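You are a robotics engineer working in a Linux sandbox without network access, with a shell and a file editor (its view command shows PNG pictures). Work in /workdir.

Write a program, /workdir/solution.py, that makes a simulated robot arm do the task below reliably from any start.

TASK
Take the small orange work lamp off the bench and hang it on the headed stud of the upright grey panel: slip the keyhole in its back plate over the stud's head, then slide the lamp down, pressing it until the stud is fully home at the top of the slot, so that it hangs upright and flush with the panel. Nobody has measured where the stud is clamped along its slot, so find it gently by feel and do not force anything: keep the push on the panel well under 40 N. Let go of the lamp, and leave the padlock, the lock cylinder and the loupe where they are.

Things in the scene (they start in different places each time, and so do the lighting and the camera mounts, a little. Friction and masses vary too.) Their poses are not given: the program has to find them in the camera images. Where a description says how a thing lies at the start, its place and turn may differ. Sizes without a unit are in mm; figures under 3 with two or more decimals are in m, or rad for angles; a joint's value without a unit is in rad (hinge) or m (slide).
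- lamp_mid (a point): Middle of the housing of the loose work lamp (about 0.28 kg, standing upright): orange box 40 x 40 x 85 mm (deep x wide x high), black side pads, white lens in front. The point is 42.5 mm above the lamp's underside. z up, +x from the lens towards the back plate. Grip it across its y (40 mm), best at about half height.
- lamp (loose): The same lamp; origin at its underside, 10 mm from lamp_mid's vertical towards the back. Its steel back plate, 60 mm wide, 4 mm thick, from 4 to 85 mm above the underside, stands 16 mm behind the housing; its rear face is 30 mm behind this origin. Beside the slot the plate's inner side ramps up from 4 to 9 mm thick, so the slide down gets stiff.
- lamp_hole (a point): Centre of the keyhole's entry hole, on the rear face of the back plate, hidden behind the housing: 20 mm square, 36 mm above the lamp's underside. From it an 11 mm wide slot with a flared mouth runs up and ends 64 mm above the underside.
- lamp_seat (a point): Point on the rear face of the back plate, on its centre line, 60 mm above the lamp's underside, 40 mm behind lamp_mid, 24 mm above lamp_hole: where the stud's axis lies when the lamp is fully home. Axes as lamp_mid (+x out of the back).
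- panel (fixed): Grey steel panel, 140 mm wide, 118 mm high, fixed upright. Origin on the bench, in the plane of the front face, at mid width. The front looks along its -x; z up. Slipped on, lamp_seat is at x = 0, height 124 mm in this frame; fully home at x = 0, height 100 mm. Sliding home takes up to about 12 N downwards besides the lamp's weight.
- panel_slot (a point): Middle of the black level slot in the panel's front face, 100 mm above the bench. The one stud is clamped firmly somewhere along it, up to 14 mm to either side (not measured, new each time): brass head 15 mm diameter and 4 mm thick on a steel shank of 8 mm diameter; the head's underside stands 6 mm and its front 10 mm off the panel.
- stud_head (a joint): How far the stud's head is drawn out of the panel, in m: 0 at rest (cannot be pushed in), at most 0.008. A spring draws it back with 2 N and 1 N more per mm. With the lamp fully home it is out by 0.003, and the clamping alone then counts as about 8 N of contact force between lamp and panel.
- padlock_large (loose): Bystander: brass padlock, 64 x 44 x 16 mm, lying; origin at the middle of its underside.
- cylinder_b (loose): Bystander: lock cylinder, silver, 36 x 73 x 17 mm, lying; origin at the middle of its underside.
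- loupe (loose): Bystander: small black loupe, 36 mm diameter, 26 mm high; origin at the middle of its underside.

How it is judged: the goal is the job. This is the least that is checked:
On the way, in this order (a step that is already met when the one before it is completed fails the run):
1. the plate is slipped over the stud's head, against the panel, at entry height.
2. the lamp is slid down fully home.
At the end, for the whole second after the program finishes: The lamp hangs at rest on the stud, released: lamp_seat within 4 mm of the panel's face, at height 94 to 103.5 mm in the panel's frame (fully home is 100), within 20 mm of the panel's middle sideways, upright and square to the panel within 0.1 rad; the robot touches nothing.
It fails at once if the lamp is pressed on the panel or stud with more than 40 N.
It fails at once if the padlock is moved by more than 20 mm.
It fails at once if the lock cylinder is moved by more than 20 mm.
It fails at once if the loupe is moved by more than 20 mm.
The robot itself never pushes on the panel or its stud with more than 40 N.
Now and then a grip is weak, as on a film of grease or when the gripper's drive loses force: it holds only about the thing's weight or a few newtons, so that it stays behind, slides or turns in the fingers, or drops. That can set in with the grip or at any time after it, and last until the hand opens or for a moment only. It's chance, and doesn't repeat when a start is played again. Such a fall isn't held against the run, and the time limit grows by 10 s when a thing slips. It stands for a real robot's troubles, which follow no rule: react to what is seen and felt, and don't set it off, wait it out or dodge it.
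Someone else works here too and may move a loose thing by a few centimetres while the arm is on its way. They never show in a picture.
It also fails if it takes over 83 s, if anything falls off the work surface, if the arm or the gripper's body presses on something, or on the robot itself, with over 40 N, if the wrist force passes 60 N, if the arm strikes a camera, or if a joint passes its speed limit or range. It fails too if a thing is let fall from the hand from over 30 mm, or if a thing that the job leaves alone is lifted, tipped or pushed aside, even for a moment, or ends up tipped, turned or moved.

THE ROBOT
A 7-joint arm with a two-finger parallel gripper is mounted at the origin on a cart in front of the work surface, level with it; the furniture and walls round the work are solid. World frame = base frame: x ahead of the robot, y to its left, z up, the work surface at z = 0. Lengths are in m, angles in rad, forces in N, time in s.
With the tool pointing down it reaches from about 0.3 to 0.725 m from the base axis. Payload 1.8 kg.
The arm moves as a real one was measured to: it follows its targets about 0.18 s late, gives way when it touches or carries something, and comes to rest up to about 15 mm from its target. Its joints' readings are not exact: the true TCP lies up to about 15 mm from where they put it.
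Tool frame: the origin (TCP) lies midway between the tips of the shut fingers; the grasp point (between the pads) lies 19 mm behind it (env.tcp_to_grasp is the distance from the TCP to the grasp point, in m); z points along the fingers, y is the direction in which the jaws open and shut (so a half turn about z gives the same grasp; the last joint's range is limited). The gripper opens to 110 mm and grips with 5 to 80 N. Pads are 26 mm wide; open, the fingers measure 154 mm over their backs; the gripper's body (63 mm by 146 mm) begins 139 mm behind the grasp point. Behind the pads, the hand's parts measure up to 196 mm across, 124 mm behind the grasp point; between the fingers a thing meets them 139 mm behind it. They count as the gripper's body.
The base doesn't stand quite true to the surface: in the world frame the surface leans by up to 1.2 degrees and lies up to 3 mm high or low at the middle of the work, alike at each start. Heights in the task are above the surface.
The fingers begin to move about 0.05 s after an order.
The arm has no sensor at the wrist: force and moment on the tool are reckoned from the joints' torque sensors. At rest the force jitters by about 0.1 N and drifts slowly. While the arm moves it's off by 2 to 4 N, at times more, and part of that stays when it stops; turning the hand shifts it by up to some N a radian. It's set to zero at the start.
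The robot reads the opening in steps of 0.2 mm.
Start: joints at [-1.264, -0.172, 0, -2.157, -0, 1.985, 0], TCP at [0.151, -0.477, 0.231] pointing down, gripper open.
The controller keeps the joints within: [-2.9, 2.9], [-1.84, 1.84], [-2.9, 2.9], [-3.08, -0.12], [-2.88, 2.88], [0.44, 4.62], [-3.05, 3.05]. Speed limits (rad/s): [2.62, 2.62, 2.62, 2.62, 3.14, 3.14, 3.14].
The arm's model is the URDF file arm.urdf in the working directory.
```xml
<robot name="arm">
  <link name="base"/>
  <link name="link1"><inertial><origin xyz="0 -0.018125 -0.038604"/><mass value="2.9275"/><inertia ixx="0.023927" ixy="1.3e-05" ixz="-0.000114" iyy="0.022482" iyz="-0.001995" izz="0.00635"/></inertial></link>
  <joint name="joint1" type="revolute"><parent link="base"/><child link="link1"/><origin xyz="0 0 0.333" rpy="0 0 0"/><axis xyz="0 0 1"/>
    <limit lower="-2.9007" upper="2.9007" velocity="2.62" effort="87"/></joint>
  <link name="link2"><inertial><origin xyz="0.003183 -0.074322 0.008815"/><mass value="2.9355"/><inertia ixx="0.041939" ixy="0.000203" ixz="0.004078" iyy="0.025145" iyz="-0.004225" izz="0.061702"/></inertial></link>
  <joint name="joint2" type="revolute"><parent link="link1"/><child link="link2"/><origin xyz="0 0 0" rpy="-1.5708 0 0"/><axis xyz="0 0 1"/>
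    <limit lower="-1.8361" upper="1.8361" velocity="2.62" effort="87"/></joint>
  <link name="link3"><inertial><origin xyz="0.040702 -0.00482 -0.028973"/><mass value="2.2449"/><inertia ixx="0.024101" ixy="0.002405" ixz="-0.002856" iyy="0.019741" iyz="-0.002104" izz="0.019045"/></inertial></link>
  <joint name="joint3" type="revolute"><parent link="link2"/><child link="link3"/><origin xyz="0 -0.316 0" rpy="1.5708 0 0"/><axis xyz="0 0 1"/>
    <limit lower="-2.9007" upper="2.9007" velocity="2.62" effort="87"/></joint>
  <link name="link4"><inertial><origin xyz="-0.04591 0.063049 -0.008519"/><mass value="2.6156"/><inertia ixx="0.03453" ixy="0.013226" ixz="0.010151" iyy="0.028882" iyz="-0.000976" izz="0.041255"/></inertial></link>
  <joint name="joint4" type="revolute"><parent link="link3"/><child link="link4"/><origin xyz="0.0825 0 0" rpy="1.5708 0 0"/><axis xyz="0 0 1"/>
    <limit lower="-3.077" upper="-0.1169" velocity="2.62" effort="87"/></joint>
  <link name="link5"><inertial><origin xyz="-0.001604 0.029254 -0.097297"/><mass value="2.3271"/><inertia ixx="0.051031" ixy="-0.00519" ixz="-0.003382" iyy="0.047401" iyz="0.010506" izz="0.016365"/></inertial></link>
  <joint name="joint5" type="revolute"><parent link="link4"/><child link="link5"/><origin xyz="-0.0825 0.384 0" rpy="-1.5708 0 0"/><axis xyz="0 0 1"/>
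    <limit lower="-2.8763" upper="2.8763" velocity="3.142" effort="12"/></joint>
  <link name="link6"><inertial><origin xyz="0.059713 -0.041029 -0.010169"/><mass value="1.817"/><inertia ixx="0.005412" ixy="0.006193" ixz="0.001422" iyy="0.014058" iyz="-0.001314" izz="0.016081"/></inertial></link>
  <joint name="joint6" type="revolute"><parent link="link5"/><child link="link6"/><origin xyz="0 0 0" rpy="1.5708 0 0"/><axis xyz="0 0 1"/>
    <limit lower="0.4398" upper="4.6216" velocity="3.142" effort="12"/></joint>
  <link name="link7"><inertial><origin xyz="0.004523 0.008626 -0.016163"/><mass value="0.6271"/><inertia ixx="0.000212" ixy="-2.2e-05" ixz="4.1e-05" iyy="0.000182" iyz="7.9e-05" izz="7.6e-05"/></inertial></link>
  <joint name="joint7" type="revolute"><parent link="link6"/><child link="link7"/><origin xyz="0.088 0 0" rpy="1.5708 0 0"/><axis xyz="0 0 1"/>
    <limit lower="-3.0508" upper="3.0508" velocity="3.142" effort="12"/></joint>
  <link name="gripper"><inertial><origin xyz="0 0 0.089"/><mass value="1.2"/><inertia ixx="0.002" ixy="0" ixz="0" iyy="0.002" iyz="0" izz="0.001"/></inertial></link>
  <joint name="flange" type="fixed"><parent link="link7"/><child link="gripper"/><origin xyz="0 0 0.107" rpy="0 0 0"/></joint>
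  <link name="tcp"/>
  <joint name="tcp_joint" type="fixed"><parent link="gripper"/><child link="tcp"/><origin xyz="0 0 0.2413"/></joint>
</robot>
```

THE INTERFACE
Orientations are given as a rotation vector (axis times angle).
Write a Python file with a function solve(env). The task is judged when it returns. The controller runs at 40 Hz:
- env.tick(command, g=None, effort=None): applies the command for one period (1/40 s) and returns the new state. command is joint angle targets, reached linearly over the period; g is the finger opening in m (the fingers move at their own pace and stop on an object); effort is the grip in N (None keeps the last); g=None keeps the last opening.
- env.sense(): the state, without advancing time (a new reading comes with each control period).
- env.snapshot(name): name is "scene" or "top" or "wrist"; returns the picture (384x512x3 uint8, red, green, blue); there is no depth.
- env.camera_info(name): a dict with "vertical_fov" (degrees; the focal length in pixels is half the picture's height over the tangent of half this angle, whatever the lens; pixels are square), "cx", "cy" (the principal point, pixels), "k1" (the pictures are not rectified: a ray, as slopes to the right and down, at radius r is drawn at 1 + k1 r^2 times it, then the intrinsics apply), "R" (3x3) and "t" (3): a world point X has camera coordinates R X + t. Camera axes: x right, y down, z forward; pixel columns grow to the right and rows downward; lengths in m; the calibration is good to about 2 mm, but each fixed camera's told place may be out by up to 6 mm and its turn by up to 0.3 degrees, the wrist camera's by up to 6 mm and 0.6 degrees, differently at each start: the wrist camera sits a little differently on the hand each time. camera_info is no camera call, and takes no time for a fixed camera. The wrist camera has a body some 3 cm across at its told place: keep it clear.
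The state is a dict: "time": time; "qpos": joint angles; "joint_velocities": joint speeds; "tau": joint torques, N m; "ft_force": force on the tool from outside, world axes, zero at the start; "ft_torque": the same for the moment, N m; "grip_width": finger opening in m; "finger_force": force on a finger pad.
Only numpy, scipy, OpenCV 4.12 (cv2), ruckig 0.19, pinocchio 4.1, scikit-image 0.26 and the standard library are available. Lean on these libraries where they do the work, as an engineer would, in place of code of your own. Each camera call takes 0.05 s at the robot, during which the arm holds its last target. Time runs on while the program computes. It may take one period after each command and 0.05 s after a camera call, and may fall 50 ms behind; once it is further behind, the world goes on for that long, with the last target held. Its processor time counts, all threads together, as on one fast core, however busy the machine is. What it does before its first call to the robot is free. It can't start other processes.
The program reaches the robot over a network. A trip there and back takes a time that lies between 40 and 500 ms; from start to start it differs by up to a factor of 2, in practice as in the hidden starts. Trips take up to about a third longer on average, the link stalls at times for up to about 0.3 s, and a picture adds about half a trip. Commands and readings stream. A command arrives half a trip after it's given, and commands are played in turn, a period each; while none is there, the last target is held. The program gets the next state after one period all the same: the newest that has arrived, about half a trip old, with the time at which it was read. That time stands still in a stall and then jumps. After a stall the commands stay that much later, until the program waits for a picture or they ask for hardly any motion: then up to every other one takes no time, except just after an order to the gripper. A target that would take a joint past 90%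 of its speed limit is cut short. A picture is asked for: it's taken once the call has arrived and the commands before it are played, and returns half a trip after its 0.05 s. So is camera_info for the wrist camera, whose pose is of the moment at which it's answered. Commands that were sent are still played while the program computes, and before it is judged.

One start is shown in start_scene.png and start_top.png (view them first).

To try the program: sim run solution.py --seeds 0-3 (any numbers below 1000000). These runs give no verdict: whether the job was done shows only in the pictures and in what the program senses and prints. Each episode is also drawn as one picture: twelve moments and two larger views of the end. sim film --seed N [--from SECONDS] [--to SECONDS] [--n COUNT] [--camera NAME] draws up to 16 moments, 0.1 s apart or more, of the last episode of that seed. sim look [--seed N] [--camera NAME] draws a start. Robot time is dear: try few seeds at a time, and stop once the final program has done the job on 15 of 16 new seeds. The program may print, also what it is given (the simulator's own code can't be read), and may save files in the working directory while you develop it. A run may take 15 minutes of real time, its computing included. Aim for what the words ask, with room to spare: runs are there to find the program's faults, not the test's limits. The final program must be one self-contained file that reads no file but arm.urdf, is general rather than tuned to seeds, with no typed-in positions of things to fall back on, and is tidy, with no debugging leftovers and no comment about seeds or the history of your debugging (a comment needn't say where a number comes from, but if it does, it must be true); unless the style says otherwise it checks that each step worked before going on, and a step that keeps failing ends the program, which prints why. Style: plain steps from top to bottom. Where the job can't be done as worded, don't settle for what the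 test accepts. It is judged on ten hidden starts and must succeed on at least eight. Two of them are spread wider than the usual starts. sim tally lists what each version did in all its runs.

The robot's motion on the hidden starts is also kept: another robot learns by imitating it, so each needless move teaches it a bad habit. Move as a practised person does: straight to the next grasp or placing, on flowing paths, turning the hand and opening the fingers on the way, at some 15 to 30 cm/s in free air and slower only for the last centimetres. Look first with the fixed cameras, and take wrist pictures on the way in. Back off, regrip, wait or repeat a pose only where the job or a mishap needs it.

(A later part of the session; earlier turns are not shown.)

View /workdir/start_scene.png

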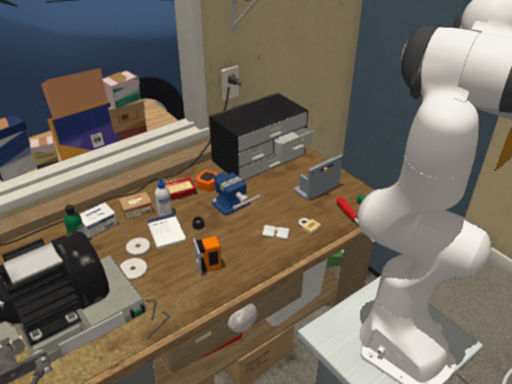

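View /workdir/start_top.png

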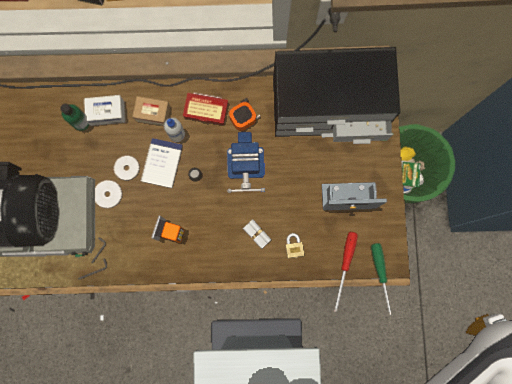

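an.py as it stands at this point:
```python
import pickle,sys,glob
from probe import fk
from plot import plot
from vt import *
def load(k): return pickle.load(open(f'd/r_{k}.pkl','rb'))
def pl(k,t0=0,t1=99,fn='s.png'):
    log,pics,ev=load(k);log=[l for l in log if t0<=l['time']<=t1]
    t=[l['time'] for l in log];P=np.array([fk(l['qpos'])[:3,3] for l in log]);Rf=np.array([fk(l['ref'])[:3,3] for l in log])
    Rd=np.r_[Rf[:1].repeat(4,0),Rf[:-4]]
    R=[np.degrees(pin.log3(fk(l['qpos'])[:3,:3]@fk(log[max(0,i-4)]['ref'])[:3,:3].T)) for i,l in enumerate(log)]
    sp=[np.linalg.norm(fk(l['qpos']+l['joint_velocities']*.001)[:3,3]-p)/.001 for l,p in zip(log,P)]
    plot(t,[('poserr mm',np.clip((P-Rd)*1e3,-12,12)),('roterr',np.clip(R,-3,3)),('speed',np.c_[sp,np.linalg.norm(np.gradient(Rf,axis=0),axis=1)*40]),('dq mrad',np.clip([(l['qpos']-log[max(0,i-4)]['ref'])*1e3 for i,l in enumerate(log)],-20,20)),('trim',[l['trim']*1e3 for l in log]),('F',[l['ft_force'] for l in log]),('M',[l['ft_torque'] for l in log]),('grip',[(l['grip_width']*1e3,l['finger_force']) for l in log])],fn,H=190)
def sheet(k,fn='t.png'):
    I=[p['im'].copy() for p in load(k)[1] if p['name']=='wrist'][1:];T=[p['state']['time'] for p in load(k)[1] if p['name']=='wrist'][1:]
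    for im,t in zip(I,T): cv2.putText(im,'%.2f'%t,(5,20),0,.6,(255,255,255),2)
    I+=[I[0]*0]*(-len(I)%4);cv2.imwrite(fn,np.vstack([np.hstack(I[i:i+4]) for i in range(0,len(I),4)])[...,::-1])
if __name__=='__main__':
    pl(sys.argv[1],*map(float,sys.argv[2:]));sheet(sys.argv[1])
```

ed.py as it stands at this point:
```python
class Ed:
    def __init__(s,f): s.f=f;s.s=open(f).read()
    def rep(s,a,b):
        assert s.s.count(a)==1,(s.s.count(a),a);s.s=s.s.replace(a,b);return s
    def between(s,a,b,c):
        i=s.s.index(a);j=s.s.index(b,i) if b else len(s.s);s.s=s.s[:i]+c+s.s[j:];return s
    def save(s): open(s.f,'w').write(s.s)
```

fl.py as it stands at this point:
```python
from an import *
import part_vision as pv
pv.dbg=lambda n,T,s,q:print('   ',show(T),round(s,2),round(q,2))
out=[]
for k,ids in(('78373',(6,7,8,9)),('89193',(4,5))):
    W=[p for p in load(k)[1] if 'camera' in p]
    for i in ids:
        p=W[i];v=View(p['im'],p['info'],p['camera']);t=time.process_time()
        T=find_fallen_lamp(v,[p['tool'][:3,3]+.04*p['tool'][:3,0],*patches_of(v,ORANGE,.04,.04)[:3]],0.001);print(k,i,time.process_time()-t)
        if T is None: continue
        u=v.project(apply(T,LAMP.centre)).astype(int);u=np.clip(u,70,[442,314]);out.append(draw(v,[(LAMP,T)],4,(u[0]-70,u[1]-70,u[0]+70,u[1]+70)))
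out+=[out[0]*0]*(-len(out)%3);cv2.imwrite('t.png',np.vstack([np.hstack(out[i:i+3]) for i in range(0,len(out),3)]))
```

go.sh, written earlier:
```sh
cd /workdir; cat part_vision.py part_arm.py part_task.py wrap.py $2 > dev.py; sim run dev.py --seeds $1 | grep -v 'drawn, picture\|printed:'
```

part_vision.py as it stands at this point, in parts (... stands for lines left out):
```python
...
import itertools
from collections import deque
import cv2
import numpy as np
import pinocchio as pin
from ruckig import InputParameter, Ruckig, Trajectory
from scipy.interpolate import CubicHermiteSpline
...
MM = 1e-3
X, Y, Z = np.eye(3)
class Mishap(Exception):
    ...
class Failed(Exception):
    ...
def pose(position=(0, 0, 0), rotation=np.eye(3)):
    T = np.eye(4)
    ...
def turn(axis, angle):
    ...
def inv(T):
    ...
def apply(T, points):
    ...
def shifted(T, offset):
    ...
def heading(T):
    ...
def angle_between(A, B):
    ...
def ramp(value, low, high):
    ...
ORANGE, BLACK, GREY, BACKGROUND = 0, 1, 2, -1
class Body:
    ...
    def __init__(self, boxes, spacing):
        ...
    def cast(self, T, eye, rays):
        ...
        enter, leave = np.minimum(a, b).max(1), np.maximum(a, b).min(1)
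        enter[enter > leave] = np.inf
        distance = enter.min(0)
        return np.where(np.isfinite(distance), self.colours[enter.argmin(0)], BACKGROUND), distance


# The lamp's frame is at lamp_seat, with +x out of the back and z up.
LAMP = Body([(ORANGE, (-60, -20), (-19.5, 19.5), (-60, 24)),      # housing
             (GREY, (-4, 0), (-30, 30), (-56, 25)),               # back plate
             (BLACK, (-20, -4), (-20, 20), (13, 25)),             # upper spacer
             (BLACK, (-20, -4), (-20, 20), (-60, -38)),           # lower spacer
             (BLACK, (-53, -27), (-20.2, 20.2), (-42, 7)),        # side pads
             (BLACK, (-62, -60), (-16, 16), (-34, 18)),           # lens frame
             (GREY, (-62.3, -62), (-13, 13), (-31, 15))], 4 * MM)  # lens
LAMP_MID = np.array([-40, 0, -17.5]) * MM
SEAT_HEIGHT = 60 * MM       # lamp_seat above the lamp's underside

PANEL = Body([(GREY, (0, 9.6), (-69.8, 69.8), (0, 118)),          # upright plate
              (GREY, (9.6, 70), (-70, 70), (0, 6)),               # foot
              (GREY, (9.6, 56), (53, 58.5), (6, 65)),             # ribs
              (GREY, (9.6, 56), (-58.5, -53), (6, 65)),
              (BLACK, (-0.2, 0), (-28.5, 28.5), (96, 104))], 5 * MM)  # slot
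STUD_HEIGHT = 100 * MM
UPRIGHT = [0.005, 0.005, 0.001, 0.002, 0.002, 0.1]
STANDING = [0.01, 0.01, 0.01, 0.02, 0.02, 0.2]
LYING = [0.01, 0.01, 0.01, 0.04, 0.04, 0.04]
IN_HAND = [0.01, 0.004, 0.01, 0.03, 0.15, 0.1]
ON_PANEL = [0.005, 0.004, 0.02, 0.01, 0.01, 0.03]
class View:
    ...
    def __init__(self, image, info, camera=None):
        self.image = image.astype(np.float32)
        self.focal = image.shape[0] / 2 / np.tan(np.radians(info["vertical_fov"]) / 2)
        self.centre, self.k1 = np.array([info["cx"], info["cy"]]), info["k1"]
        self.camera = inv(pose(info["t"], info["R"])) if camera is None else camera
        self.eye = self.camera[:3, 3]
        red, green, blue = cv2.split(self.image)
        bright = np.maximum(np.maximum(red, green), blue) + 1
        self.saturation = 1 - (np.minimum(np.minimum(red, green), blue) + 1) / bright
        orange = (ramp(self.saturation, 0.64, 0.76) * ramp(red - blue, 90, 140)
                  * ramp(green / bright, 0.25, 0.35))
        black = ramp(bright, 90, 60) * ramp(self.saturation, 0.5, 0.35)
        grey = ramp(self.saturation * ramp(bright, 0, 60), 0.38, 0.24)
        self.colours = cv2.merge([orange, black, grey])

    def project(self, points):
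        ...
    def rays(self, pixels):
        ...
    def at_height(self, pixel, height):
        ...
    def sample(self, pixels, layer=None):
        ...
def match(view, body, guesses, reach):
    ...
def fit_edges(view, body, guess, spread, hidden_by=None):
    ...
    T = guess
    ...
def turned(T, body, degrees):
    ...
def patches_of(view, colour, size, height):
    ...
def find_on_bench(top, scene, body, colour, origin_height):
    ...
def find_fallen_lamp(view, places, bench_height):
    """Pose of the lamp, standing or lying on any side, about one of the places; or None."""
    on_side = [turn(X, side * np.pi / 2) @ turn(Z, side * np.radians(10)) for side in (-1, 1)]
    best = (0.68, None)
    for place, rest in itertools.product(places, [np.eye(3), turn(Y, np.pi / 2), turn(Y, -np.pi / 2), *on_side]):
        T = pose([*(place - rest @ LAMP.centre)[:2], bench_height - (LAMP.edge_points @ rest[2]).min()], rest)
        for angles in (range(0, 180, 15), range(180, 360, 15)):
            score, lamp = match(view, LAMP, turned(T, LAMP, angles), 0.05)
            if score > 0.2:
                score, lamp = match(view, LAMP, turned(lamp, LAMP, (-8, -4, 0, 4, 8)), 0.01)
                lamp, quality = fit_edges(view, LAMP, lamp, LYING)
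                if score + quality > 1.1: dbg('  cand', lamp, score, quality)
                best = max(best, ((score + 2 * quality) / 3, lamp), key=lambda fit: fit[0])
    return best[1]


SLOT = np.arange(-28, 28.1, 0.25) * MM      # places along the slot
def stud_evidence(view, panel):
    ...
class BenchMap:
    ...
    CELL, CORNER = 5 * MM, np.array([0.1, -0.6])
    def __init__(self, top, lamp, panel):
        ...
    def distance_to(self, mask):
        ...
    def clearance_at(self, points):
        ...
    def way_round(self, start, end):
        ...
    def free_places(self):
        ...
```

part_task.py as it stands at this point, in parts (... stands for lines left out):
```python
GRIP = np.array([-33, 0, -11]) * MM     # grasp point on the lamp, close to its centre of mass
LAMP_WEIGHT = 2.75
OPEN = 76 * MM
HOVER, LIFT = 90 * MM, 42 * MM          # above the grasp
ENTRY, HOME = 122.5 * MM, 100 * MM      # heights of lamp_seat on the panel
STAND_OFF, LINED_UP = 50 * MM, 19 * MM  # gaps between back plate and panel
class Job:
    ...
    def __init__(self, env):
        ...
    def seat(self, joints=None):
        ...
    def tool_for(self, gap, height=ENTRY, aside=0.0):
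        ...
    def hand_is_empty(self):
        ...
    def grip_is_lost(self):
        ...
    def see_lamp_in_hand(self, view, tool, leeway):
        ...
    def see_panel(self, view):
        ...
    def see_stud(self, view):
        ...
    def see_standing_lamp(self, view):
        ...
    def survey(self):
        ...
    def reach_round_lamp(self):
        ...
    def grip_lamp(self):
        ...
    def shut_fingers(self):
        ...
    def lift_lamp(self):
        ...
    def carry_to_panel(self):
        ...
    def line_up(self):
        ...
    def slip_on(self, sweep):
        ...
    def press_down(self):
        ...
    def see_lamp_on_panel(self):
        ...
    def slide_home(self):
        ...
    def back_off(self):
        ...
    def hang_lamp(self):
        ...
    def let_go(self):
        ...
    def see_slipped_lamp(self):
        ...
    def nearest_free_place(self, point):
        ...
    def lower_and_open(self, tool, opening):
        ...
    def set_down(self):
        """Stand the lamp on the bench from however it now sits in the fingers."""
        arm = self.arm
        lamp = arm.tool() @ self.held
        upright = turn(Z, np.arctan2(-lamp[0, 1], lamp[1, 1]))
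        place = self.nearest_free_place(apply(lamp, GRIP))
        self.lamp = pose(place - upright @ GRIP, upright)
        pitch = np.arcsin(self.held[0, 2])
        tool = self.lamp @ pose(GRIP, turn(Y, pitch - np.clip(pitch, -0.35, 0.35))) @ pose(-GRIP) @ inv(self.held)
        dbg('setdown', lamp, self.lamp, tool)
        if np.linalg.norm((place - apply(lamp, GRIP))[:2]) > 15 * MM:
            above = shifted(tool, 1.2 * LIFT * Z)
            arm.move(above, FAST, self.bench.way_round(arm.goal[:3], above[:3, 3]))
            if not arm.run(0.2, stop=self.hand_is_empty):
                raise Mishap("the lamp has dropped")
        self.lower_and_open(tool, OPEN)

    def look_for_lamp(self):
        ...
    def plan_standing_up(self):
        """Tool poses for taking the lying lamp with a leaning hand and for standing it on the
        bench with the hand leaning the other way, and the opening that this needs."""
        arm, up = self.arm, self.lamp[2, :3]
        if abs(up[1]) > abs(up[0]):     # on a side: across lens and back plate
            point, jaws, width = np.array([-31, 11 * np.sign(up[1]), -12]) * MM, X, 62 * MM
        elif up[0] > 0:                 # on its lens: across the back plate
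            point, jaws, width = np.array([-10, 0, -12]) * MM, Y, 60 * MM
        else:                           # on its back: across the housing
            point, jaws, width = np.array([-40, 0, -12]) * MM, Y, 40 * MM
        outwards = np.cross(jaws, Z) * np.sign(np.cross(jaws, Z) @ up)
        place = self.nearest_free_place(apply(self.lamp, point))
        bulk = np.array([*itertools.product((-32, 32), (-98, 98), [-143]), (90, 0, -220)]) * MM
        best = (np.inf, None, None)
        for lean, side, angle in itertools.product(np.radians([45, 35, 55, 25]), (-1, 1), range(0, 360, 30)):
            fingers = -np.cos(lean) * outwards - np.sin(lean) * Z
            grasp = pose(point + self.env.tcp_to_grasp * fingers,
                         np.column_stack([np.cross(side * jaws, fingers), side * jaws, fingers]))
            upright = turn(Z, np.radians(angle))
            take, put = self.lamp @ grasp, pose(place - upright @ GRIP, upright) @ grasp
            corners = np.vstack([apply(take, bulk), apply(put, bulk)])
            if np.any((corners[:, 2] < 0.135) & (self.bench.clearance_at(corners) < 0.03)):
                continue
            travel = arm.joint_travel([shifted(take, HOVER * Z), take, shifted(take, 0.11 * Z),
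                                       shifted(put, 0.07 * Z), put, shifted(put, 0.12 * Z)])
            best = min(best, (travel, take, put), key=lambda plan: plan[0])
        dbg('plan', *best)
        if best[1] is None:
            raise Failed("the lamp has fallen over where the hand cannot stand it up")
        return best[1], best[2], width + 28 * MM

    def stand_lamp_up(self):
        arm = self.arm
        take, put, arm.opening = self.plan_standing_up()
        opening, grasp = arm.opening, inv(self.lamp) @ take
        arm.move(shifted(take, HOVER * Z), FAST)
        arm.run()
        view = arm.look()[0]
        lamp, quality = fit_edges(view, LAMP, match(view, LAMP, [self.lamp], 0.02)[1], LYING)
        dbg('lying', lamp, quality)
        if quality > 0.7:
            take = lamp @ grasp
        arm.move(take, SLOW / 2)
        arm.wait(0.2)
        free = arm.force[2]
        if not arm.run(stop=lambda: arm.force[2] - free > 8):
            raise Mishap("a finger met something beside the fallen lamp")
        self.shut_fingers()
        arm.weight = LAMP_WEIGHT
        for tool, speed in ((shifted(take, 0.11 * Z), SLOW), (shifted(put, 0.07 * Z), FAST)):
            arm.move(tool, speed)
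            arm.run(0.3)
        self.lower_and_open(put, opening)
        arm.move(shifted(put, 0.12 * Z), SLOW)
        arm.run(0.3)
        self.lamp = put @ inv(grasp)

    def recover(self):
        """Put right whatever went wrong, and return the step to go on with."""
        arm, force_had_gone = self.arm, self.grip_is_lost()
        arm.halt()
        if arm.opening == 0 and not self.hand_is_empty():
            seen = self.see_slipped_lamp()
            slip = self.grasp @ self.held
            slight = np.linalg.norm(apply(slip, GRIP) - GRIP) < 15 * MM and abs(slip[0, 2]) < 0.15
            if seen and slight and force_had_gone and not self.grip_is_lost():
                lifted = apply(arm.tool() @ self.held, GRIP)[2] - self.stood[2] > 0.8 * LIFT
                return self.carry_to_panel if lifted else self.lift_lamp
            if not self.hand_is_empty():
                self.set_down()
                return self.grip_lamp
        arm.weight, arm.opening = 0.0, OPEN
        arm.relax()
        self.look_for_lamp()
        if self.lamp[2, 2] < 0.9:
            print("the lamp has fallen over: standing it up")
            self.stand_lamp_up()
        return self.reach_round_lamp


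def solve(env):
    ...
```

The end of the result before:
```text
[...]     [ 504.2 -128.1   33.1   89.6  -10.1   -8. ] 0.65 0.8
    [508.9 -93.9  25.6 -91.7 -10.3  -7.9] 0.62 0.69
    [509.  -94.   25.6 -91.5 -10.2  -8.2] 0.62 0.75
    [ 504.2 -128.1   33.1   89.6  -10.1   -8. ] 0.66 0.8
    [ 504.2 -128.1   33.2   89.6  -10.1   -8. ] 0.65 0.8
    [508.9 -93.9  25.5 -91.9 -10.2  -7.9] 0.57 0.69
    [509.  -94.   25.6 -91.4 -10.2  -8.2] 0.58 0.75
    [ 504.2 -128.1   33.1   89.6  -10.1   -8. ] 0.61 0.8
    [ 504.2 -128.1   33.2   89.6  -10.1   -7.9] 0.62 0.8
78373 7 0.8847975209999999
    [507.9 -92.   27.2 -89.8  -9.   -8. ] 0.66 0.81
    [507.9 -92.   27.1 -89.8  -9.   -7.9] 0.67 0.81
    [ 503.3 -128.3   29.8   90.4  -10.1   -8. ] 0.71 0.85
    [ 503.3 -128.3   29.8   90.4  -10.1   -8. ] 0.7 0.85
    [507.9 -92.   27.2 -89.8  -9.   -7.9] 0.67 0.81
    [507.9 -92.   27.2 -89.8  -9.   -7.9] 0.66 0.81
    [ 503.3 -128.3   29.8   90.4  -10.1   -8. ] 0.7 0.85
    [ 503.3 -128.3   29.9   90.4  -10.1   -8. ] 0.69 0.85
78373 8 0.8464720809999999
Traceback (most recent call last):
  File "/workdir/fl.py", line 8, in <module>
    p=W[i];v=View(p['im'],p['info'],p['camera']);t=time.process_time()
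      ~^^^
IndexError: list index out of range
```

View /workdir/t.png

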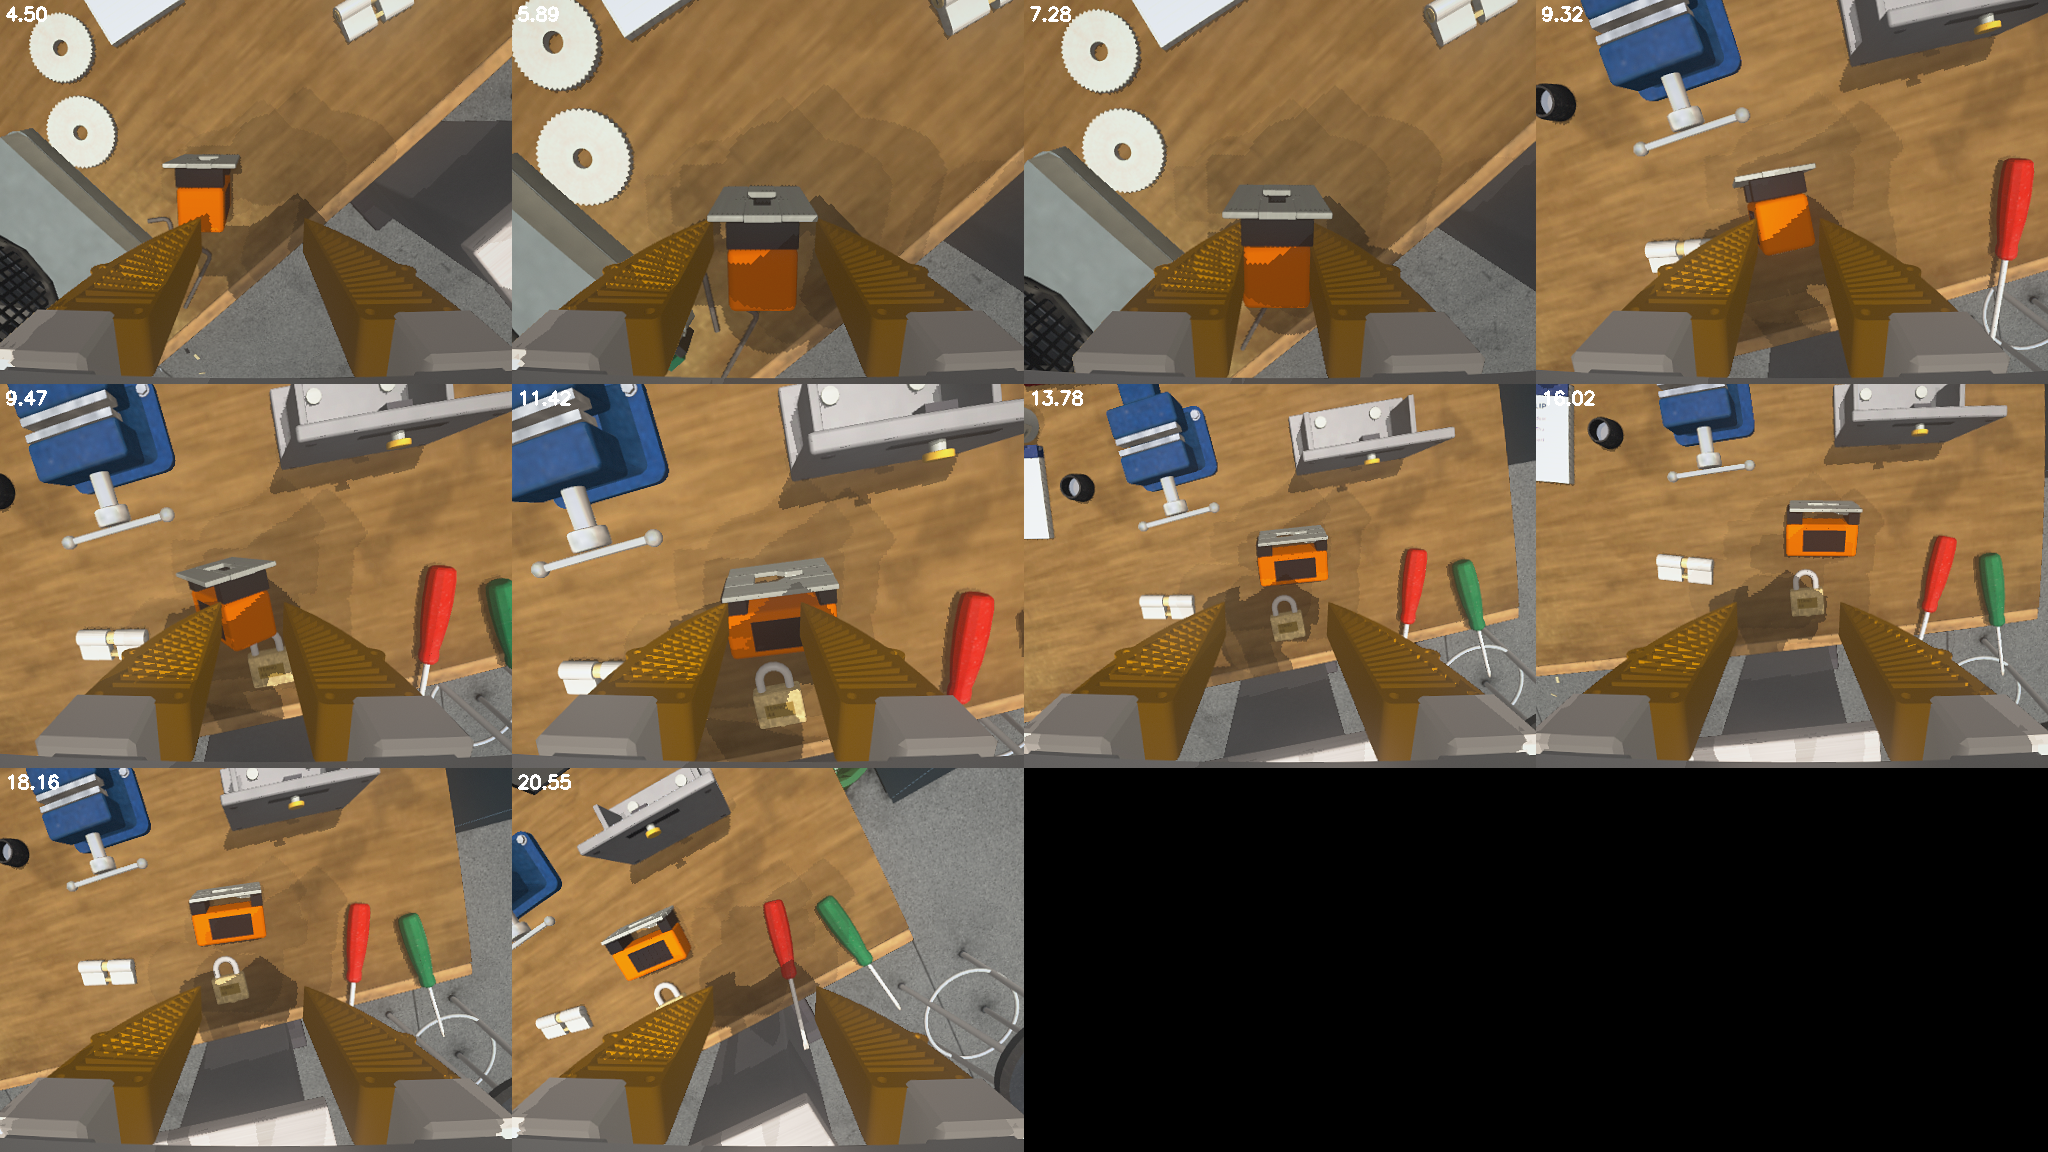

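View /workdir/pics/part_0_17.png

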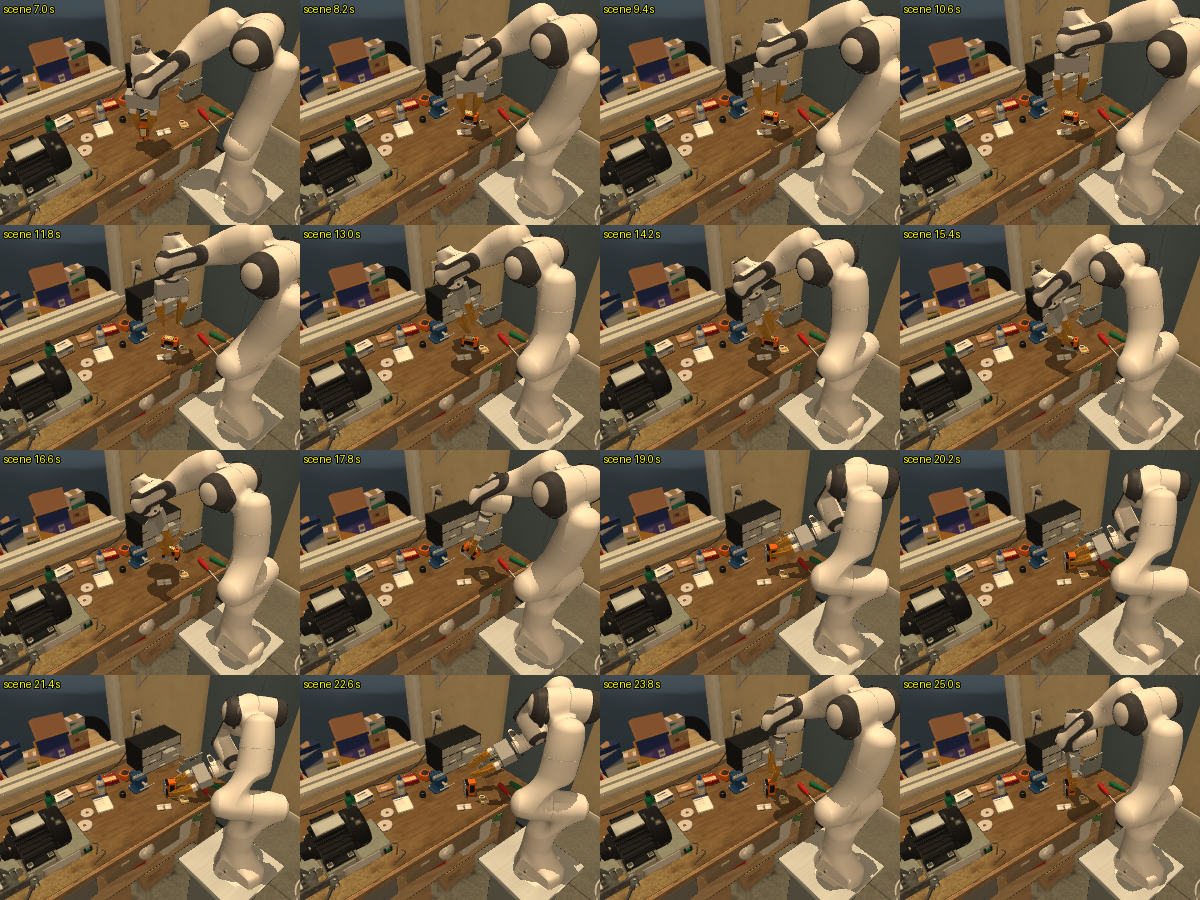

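```bash
cd /workdir; export OMP_NUM_THREADS=1 OPENBLAS_NUM_THREADS=1; cat > fl2.py <<'E'
from an import *
import part_vision as pv
pv.dbg=lambda *a:0
out=[]
for k,i,plane in(('78373',7,'side'),('78373',4,'side'),('89193',4,'front'),('78373',4,'back')):
    W=[p for p in load(k)[1] if 'camera' in p]
    p=W[i];v=View(p['im'],p['info'],p['camera'])
    T=find_fallen_lamp(v,[p['tool'][:3,3]+.04*p['tool'][:3,0],*patches_of(v,ORANGE,.04,.04)[:3]],0.001)
    if T is None: print('none',k,i);continue
    print(show(T))
    a,z=np.meshgrid(np.arange(-40,40,.2),np.arange(35,-70,-.2))
    P=np.dstack([a-30,a*0+20*np.sign(T[2,1]),z] if plane=='side' else [a*0-(62 if plane=='front' else 0),a,z])*MM
    im=v.sample(v.project(apply(T,P))).astype(np.uint8)[...,::-1].copy()
    im[25::50,::4]=(0,255,0);im[::4,::50]=(0,255,0);im[175,:]=(255,0,0);im[:,200]=(255,0,0);out.append(im)
cv2.imwrite('t.png',np.hstack(out))
E
python3 fl2.py
```

View /workdir/t.png

```text
[ 504.2 -128.1   33.1   89.6  -10.1   -8. ]
none 78373 4
[493.7 -68.2  12.7  -7.1  86.8  26.1]
none 78373 4
```

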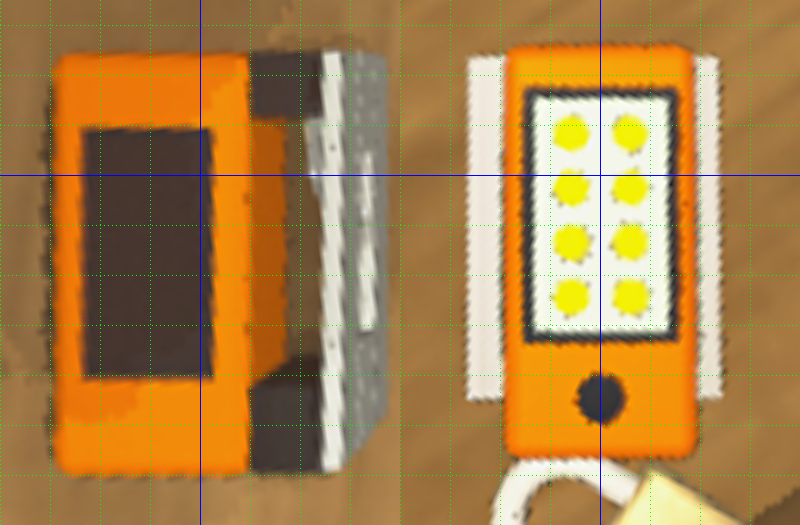

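```bash
cd /workdir; export OMP_NUM_THREADS=1 OPENBLAS_NUM_THREADS=1; python3 - <<'E'
from ed import Ed
e=Ed('part_vision.py')
e.between("LAMP = Body(","SEAT_HEIGHT =",'''LAMP_BOXES = [(ORANGE, (-60, -20), (-19.5, 19.5), (-60, 24)),     # housing
              (GREY, (-4, 0), (-30, 30), (-56, 25)),              # back plate
              (BLACK, (-20, -4), (-20, 20), (11, 25)),            # upper spacer
              (BLACK, (-20, -4), (-20, 20), (-60, -42)),          # lower spacer
              (BLACK, (-53, -27), (-20.2, 20.2), (-41, 9)),       # side pads
              (BLACK, (-61.5, -60), (-15.5, 15.5), (-34, 17)),    # lens frame
              (GREY, (-61.8, -61.5), (-13, 13), (-31.5, 15))]     # lens
LAMP = Body(LAMP_BOXES, 4 * MM)
# Keyhole and switch tell which end of a lying lamp is its top.
FALLEN_LAMP = Body(LAMP_BOXES + [(ORANGE, (0, 0.2), (-10, 10), (-34, -12)),
                                 (ORANGE, (0, 0.2), (-5.5, 5.5), (-12, 4)),
                                 (BLACK, (-61, -60), (-4.5, 4.5), (-49.5, -40.5))], 4 * MM)
''')
e.rep("* ramp(green / bright, 0.25, 0.35))","* ramp(np.abs(green / bright - 0.58), 0.33, 0.23))")
e.between("    best = (0.68, None)","SLOT = np",'''    places = [p for i, p in enumerate(places) if all(np.linalg.norm((p - q)[:2]) > 0.04 for q in places[:i])]
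    best = (0.68, None)
    for place, rest in itertools.product(places, [np.eye(3), turn(Y, np.pi / 2), turn(Y, -np.pi / 2), *on_side]):
        T = pose([*(place - rest @ LAMP.centre)[:2], bench_height - (LAMP.edge_points @ rest[2]).min()], rest)
        score, lamp = match(view, FALLEN_LAMP, turned(T, LAMP, range(0, 360, 15)), 0.05)
        for end in (0, 180) if score > 0.2 else ():
            lamp_here = match(view, FALLEN_LAMP, turned(lamp, LAMP, end + np.arange(-8, 9, 4)), 0.015)[1]
            lamp_here, quality = fit_edges(view, FALLEN_LAMP, lamp_here, LYING)
            score = match(view, FALLEN_LAMP, [lamp_here], 0)[0]
            if score + quality > 1.1: dbg('  cand', lamp_here, score, quality)
            best = max(best, ((score + 2 * quality) / 3, lamp_here), key=lambda fit: fit[0])
    return best[1]


''')
e.save()
e=Ed('part_task.py')
e.rep('''        bulk = np.array([*itertools.product((-32, 32), (-98, 98), [-143]), (90, 0, -220)]) * MM
''','''        bulk = np.array([*itertools.product((-32, 32), (-98, 98), [-143]),          # hand
                         *itertools.product((-90, 90), (-50, 50), (-220, -350))]) * MM  # camera, wrist
''')
e.rep('''            if np.any((corners[:, 2] < 0.135) & (self.bench.clearance_at(corners) < 0.03)):
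                continue
            travel = arm.joint_travel([shifted(take, HOVER * Z), take, shifted(take, 0.11 * Z),
                                       shifted(put, 0.07 * Z), put, shifted(put, 0.12 * Z)])
            best = min(best, (travel, take, put), key=lambda plan: plan[0])
''','''            if (np.any((corners[:, 2] < 0.135) & (self.bench.clearance_at(corners) < 0.03))
                    or np.linalg.norm(corners[:, :2], axis=1).min() < 0.17):
                continue
            travel = arm.joint_travel([shifted(take, HOVER * Z), take, shifted(take, 0.11 * Z),
                                       shifted(put, 0.07 * Z), put, shifted(put, 0.12 * Z)])
            best = min(best, (travel + 4 * abs(lean - np.pi / 4), take, put), key=lambda plan: plan[0])
''')
e.rep("arm.move(above, FAST, self","arm.move(above, 1.2 * SLOW, self")
e.rep("            if not self.hand_is_empty():\n                self.set_down()","            if not arm.wait(DT if seen else 0.4, until=self.hand_is_empty):\n                self.set_down()")
e.rep("fit_edges(view, LAMP, match(view, LAMP, [self.lamp], 0.02)[1], LYING)","fit_edges(view, FALLEN_LAMP, match(view, FALLEN_LAMP, [self.lamp], 0.02)[1], LYING)")
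e.save()
E
sed -i "s/(6,7,8,9)/(5,6,7,8)/" fl.py; python3 fl.py
cat > inj_mix.py <<'E'

# ---- fault injection, chosen by the start
_init=Job.__init__
def init(self,env):
    _init(self,env);key='%05d'%(abs(env.camera_info('top')['t'][1])*1e7%1e5)
    global ENTRY,WRIST_LIMIT,stud_evidence
    se=stud_evidence
    if key=='03745': stud_evidence=lambda v,p:np.roll(se(v,p),-20);print('INJECT stud -5 mm')
    if key=='61445': ENTRY=0.129;print('INJECT high')
    if key=='38354': ENTRY=0.1155;print('INJECT low')
    if key=='04675': WRIST_LIMIT=2.92;print('INJECT wrist')
    if key=='98820': stud_evidence=lambda v,p:np.roll(se(v,p),56);print('INJECT stud +14 mm')
    if key=='32738':
        print('INJECT weak');pd=self.press_down;so=self.arm.set_opening
        def p():
            self.arm.effort=5;self.press_down=pd;return pd()
        def o(w,s): self.arm.effort=80 if w>.05 else self.arm.effort;so(w,s)
        self.press_down=p;self.arm.set_opening=o
Job.__init__=init
E
bash go.sh 0-5 inj_mix.py | grep -v 'panel \[.*0\.[0-9][0-9]$'
```

```text
    [508.6 -97.1  34.2 -91.   -9.9  -8. ] 0.61 0.7
    [ 504.1 -128.    34.2   89.3   -9.9   -7.8] 0.69 0.88
    [508.6 -97.1  34.2 -90.9  -9.9  -8.1] 0.61 0.71
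    [ 504.1 -128.    34.2   89.3  -10.    -7.8] 0.69 0.87
78373 5 0.47665786699999996
    [509.1 -96.6  35.7 -90.9 -10.2  -8. ] 0.5 0.66
    [ 504.7 -127.2   36.2   89.4  -10.1   -7.9] 0.58 0.84
    [509.1 -96.4  36.3 -90.7 -10.1  -8. ] 0.5 0.67
    [ 504.7 -127.2   36.1   89.4  -10.1   -7.9] 0.58 0.84
78373 6 0.6584560570000001
    [508.6 -97.4  32.8 -90.9 -10.   -8.3] 0.58 0.8
    [ 504.2 -128.2   33.    89.8  -10.1   -8.1] 0.68 0.93
    [508.6 -97.4  32.9 -90.9 -10.   -8.2] 0.58 0.8
    [ 504.2 -128.2   32.9   89.8  -10.1   -8.1] 0.68 0.93
78373 7 0.658158886
    [508.  -92.3  27.9 -90.1  -9.4  -8. ] 0.69 0.82
    [ 503.3 -128.3   30.4   89.7  -10.1   -7.9] 0.73 0.87
    [508.  -92.2  27.7 -90.   -9.3  -7.9] 0.69 0.83
    [ 503.3 -128.3   30.4   89.7  -10.1   -7.9] 0.73 0.87
78373 8 0.8907805949999998
    [493.  -68.3  14.8  -2.7  87.9  30.5] 0.6 0.87
    [465.8 -86.7   8.  169.9  86.3  22.9] 0.35 0.79
    [493.  -68.3  14.7  -2.9  87.9  30.3] 0.6 0.88
    [464.6 -87.5   7.5 164.7  87.5  17.8] 0.35 0.79
89193 4 0.7902497479999999
    [492.5 -70.9   7.6 -85.1  88.9 -51.9] 0.66 0.92
    [464.4 -89.5   5.5 120.4  88.7 -26.4] 0.44 0.69
89193 5 0.5898990130000001
seed 0: ran (20.67 s, 0.32 s of it while the program computed)
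  peaks (forces smoothed over 0.04 s; joint_speed as a share of its limit): {'wrist_N': 17.76, 'joint_speed': 0.35}
    key 03745
    INJECT stud -5 mm
    0.00 rough [ 442.2  340.2   59.9   -0.    -0.  -173.5] [ 570.5 -201.7   -0.2   -0.     0.   -14.2] 66.67
    4.54 lamp [ 448.6  338.4   61.7    0.8    0.3 -173.1] 0.84 1.00
    5.65 lamp [ 447.5  339.8   60.8    0.7    0.3 -172.7] 0.81 0.98
    6.22 closed [ 34.   -0.4 -27.1   0.    0.1  -0.1] 79.98 37.71
    7.03 inhand [ 34.1   0.5 -27.3   0.4   0.1  -0.4] 0.85 0.95
    9.96 inhand [ 34.1   0.6 -27.5   0.4   0.   -0.4] 0.93 0.97
    9.96 stud 3.50 5.62
    10.88 stud 3.75 11.22
    10.88 inhand [ 34.    0.6 -27.4   0.4   0.1  -0.4] 0.95 0.97
    11.45 lined [-17.8   4.7 123.2]
    12.28 touch [-10.4   3.3 120.7] 2.72
    14.85 felt [ -5.7   7.8 125.5]
    15.42 on [ -1.    7.9 125.7] True
    17.32 pressed [-1.7  8.7 97.3] 16.05 16.78 True
    17.77 onpanel [-0.8  8.6 98.1  0.  -0.2  0.1] [0.95]
    19.29 onpanel [-0.3  8.8 98.5 -0.  -0.2  0.2] [0.95]
    the lamp hangs on the stud
seed 1: ran (17.98 s, 0.26 s of it while the program computed)
  peaks (forces smoothed over 0.04 s; joint_speed as a share of its limit): {'wrist_N': 20.28, 'joint_speed': 0.55}
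    key 61445
    INJECT high
    0.00 rough [ 448.6  185.7   59.9   -0.    -0.  -125.2] [ 502.7 -253.9   -0.2   -0.     0.1   13.4] 66.67
    4.11 lamp [ 463.2  179.    61.8    0.5   -0.1 -125.6] 0.90 0.95
    5.37 lamp [ 461.6  178.5   61.3    0.7   -0.1 -125.7] 0.88 0.99
    5.94 closed [ 33.5   1.1 -28.2   0.1  -0.    0.2] 79.95 37.71
    6.75 inhand [ 33.8   0.4 -28.3   0.1  -0.2   0.2] 0.87 0.99
    9.17 inhand [ 33.7   0.4 -28.1   0.1  -0.2   0.2] 0.85 0.99
    9.17 stud -5.50 5.30
    10.09 stud -5.25 6.91
    10.09 inhand [ 33.7   0.3 -28.2   0.1  -0.2   0.2] 0.91 0.95
    11.58 lined [-16.8  -5.1 122.6]
    12.69 touch [ -0.8  -5.1 121.7] 0.96
    12.69 on [ -0.8  -5.1 121.7] True
    14.67 pressed [-1.3 -3.7 97.3] 16.36 19.60 True
    15.07 onpanel [-0.6 -4.4 98.7  0.  -0.2  0.2] [0.95]
    16.65 onpanel [  0.   -4.5 100.4   0.   -0.2   0. ] [0.99]
    the lamp hangs on the stud
seed 2: ran (17.5 s, 0.26 s of it while the program computed)
  peaks (forces smoothed over 0.04 s; joint_speed as a share of its limit): {'wrist_N': 16.14, 'joint_speed': 0.55}; upsets: ['lamp was moved 19 mm at 3.4 s']
    key 38354
    INJECT low
    0.00 rough [ 460.5  182.9   59.9   -0.    -0.  -144.7] [ 552.4 -149.    -0.1   -0.     0.1  -11.9] 50.00
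    3.97 lamp [ 482.9  171.8   61.2    0.4   -0.1 -147. ] 0.83 1.00
    5.30 lamp [ 481.4  170.7   60.4    0.4   -0.1 -146.9] 0.90 1.00
    5.88 closed [ 34.    0.7 -28.4   0.    0.1  -0. ] 79.99 37.71
    6.63 inhand [ 34.4   0.2 -28.8  -0.1  -0.1   0.3] 0.85 1.00
    8.89 inhand [ 34.2   0.3 -28.7  -0.2  -0.2   0.5] 0.93 0.99
    8.89 stud 2.75 4.75
    9.96 stud 2.75 10.17
    9.96 inhand [ 34.2   0.3 -28.7  -0.2  -0.2   0.4] 0.92 0.99
    11.46 lined [-17.5   3.  122.9]
    12.56 touch [ -0.7   1.9 121.4] 1.83
    12.56 on [ -0.7   1.9 121.4] True
    14.28 pressed [-1.6  2.8 97.6] 16.13 15.64 True
    14.67 onpanel [-0.8  2.7 98.3  0.  -0.1  0.2] [0.93]
    16.18 onpanel [-0.3  2.6 99.6 -0.  -0.2 -0.2] [1.0]
    the lamp hangs on the stud
seed 3: ran (19.23 s, 0.26 s of it while the program computed)
  peaks (forces smoothed over 0.04 s; joint_speed as a share of its limit): {'wrist_N': 15.45, 'joint_speed': 0.37}; upsets: ['lamp was moved 25 mm at 3.2 s']
    key 04675
    INJECT wrist
    0.00 rough [ 428.   259.1   59.9   -0.    -0.  -151.3] [ 546.8 -277.8   -0.2   -0.     0.1    2.1] 44.47
    4.20 lamp [ 426.3  284.7   62.5    0.6    0.1 -152.1] 0.71 0.90
    5.51 lamp [ 425.2  285.7   61.5    0.7    0.2 -151.5] 0.87 1.00
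    7.31 lamp [ 421.7  291.8   61.9    0.7    0.2 -164.6] 0.87 1.00
    8.28 closed [ 32.3  -0.2 -31.1   0.   -0.1  -0.2] 79.94 37.71
    9.23 inhand [ 31.5   0.2 -31.3   0.1  -0.1  -0.3] 0.85 0.95
    12.02 inhand [ 31.4   0.2 -31.2   0.2  -0.1  -0.2] 0.88 0.96
    12.02 stud -11.75 2.14
    12.90 stud -11.50 7.54
    12.90 inhand [ 31.4   0.2 -31.2   0.2  -0.1  -0.2] 0.88 0.95
    13.27 lined [-18.2 -10.4 122. ]
    14.38 touch [ -0.7 -11.  121.2] 1.49
    14.38 on [ -0.7 -11.  121.2] True
    16.02 pressed [ -1.1 -10.   97.5] 16.23 15.10 True
    16.42 onpanel [ -0.7 -10.9  98.4   0.   -0.2   0.1] [0.96]
    17.91 onpanel [ -0.2 -11.   99.7   0.   -0.2  -0. ] [0.99]
    the lamp hangs on the stud
seed 4: ran (19.59 s, 0.26 s of it while the program computed)
  peaks (forces smoothed over 0.04 s; joint_speed as a share of its limit): {'wrist_N': 20.4, 'joint_speed': 0.36}
    key 32738
    INJECT weak
    0.00 rough [400.4 287.2  59.9   0.   -0.   71.7] [ 524.9 -275.1   -0.2   -0.     0.1  -11.9] 44.47
    3.97 lamp [413.4 284.5  60.2  -0.1   0.3  72.2] 0.82 0.94
    5.48 lamp [412.6 284.7  60.5  -0.1   0.2  72.6] 0.96 0.97
    6.04 closed [ 33.3  -0.8 -29.5  -0.    0.   -0.1] 79.99 37.71
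    6.78 inhand [ 33.2  -0.4 -29.1  -0.   -0.2  -0.6] 0.95 0.90
    9.16 inhand [ 33.2  -0.3 -28.9   0.1  -0.2  -0.7] 0.94 0.98
    9.16 stud 3.00 6.96
    10.08 stud 3.00 10.59
    10.08 inhand [ 33.2  -0.3 -29.    0.1  -0.2  -0.6] 0.95 0.99
    10.39 lined [-18.7   3.3 121.6]
    11.49 touch [ -0.7   3.4 121.2] 2.01
    11.49 on [ -0.7   3.4 121.2] True
    13.31 pressed [-2.4  3.8 94.9] 12.68 14.63 False
    13.69 onpanel [-2.6  3.7 98.8 -0.  -0.2 -0. ] [0.9]
    the lamp is not home yet: taking a fresh grip
    16.32 pressed [-3.3  3.9 97.4] 16.34 22 True
    16.77 onpanel [-0.5  3.5 98.5  0.  -0.3  0.1] [0.94]
    18.27 onpanel [-0.3  3.7 99.6 -0.  -0.2  0.1] [0.97]
    the lamp hangs on the stud
seed 5: ran (50.64 s, 0.33 s of it while the program computed)
  peaks (forces smoothed over 0.04 s; joint_speed as a share of its limit): {'wrist_N': 16.27, 'joint_speed': 0.37}
    key 98820
    INJECT stud +14 mm
    0.00 rough [375.3 300.3  60.    0.    0.  127.1] [ 414.4 -123.4   -0.1    0.     0.1   -5.9] 66.67
    4.22 lamp [386.1 303.2  61.5   0.1   0.2 126.4] 0.87 0.91
    5.39 lamp [384.7 301.4  62.4   0.    0.3 126.5] 0.91 0.97
    5.99 closed [ 33.6  -1.2 -27.9   0.   -0.    0. ] 79.92 37.71
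    6.80 inhand [ 33.9   0.2 -26.7  -0.   -0.1  -0.1] 0.84 0.95
    8.90 inhand [ 33.9   0.2 -26.9  -0.   -0.2  -0.2] 0.84 0.95
    8.90 stud 1.50 5.31
    9.83 stud 1.25 10.18
    9.83 inhand [ 33.9   0.2 -26.9  -0.1  -0.2  -0.2] 0.83 0.96
    10.66 lined [-16.6   1.  123.6]
    11.47 touch [-10.3   2.1 119.5] 2.62
    19.27 felt [-10.1  -0.5 126.4]
    the stud did not go into the keyhole: looking again
    21.35 inhand [ 33.9   0.2 -26.9  -0.   -0.2  -0.2] 0.83 0.96
    21.35 stud 1.25 14.98
    22.20 stud 1.25 20.12
    22.20 inhand [ 33.9   0.2 -27.   -0.   -0.2  -0.2] 0.83 0.97
    22.30 lined [-18.9   0.9 123.6]
    22.97 touch [-10.4   1.3 123. ] 2.71
    33.94 felt [-10.    8.8 126.1]
    the stud did not go into the keyhole: looking again
    36.24 inhand [ 33.9   0.2 -26.9  -0.   -0.2  -0.2] 0.83 0.97
    36.24 stud 1.25 25.02
    37.11 stud 1.25 30.35
    37.11 inhand [ 33.9   0.2 -27.   -0.   -0.2  -0.2] 0.83 0.97
    37.77 lined [-17.2   0.7 123.5]
    38.67 touch [-10.7   2.9 120.5] 2.83
    45.08 felt [ -6.5 -12.1 125. ]
    45.65 on [ -1.9 -15.9 126.2] True
    47.10 pressed [ -1.9 -12.9  97.8] 16.33 14.08 True
    47.69 onpanel [ -0.6 -13.2  98.8  -0.   -0.2  -0. ] [0.94]
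    49.23 onpanel [  0.1 -13.3 102.   -0.   -0.    0. ] [0.97]
    the lamp hangs on the stud
6 run
```

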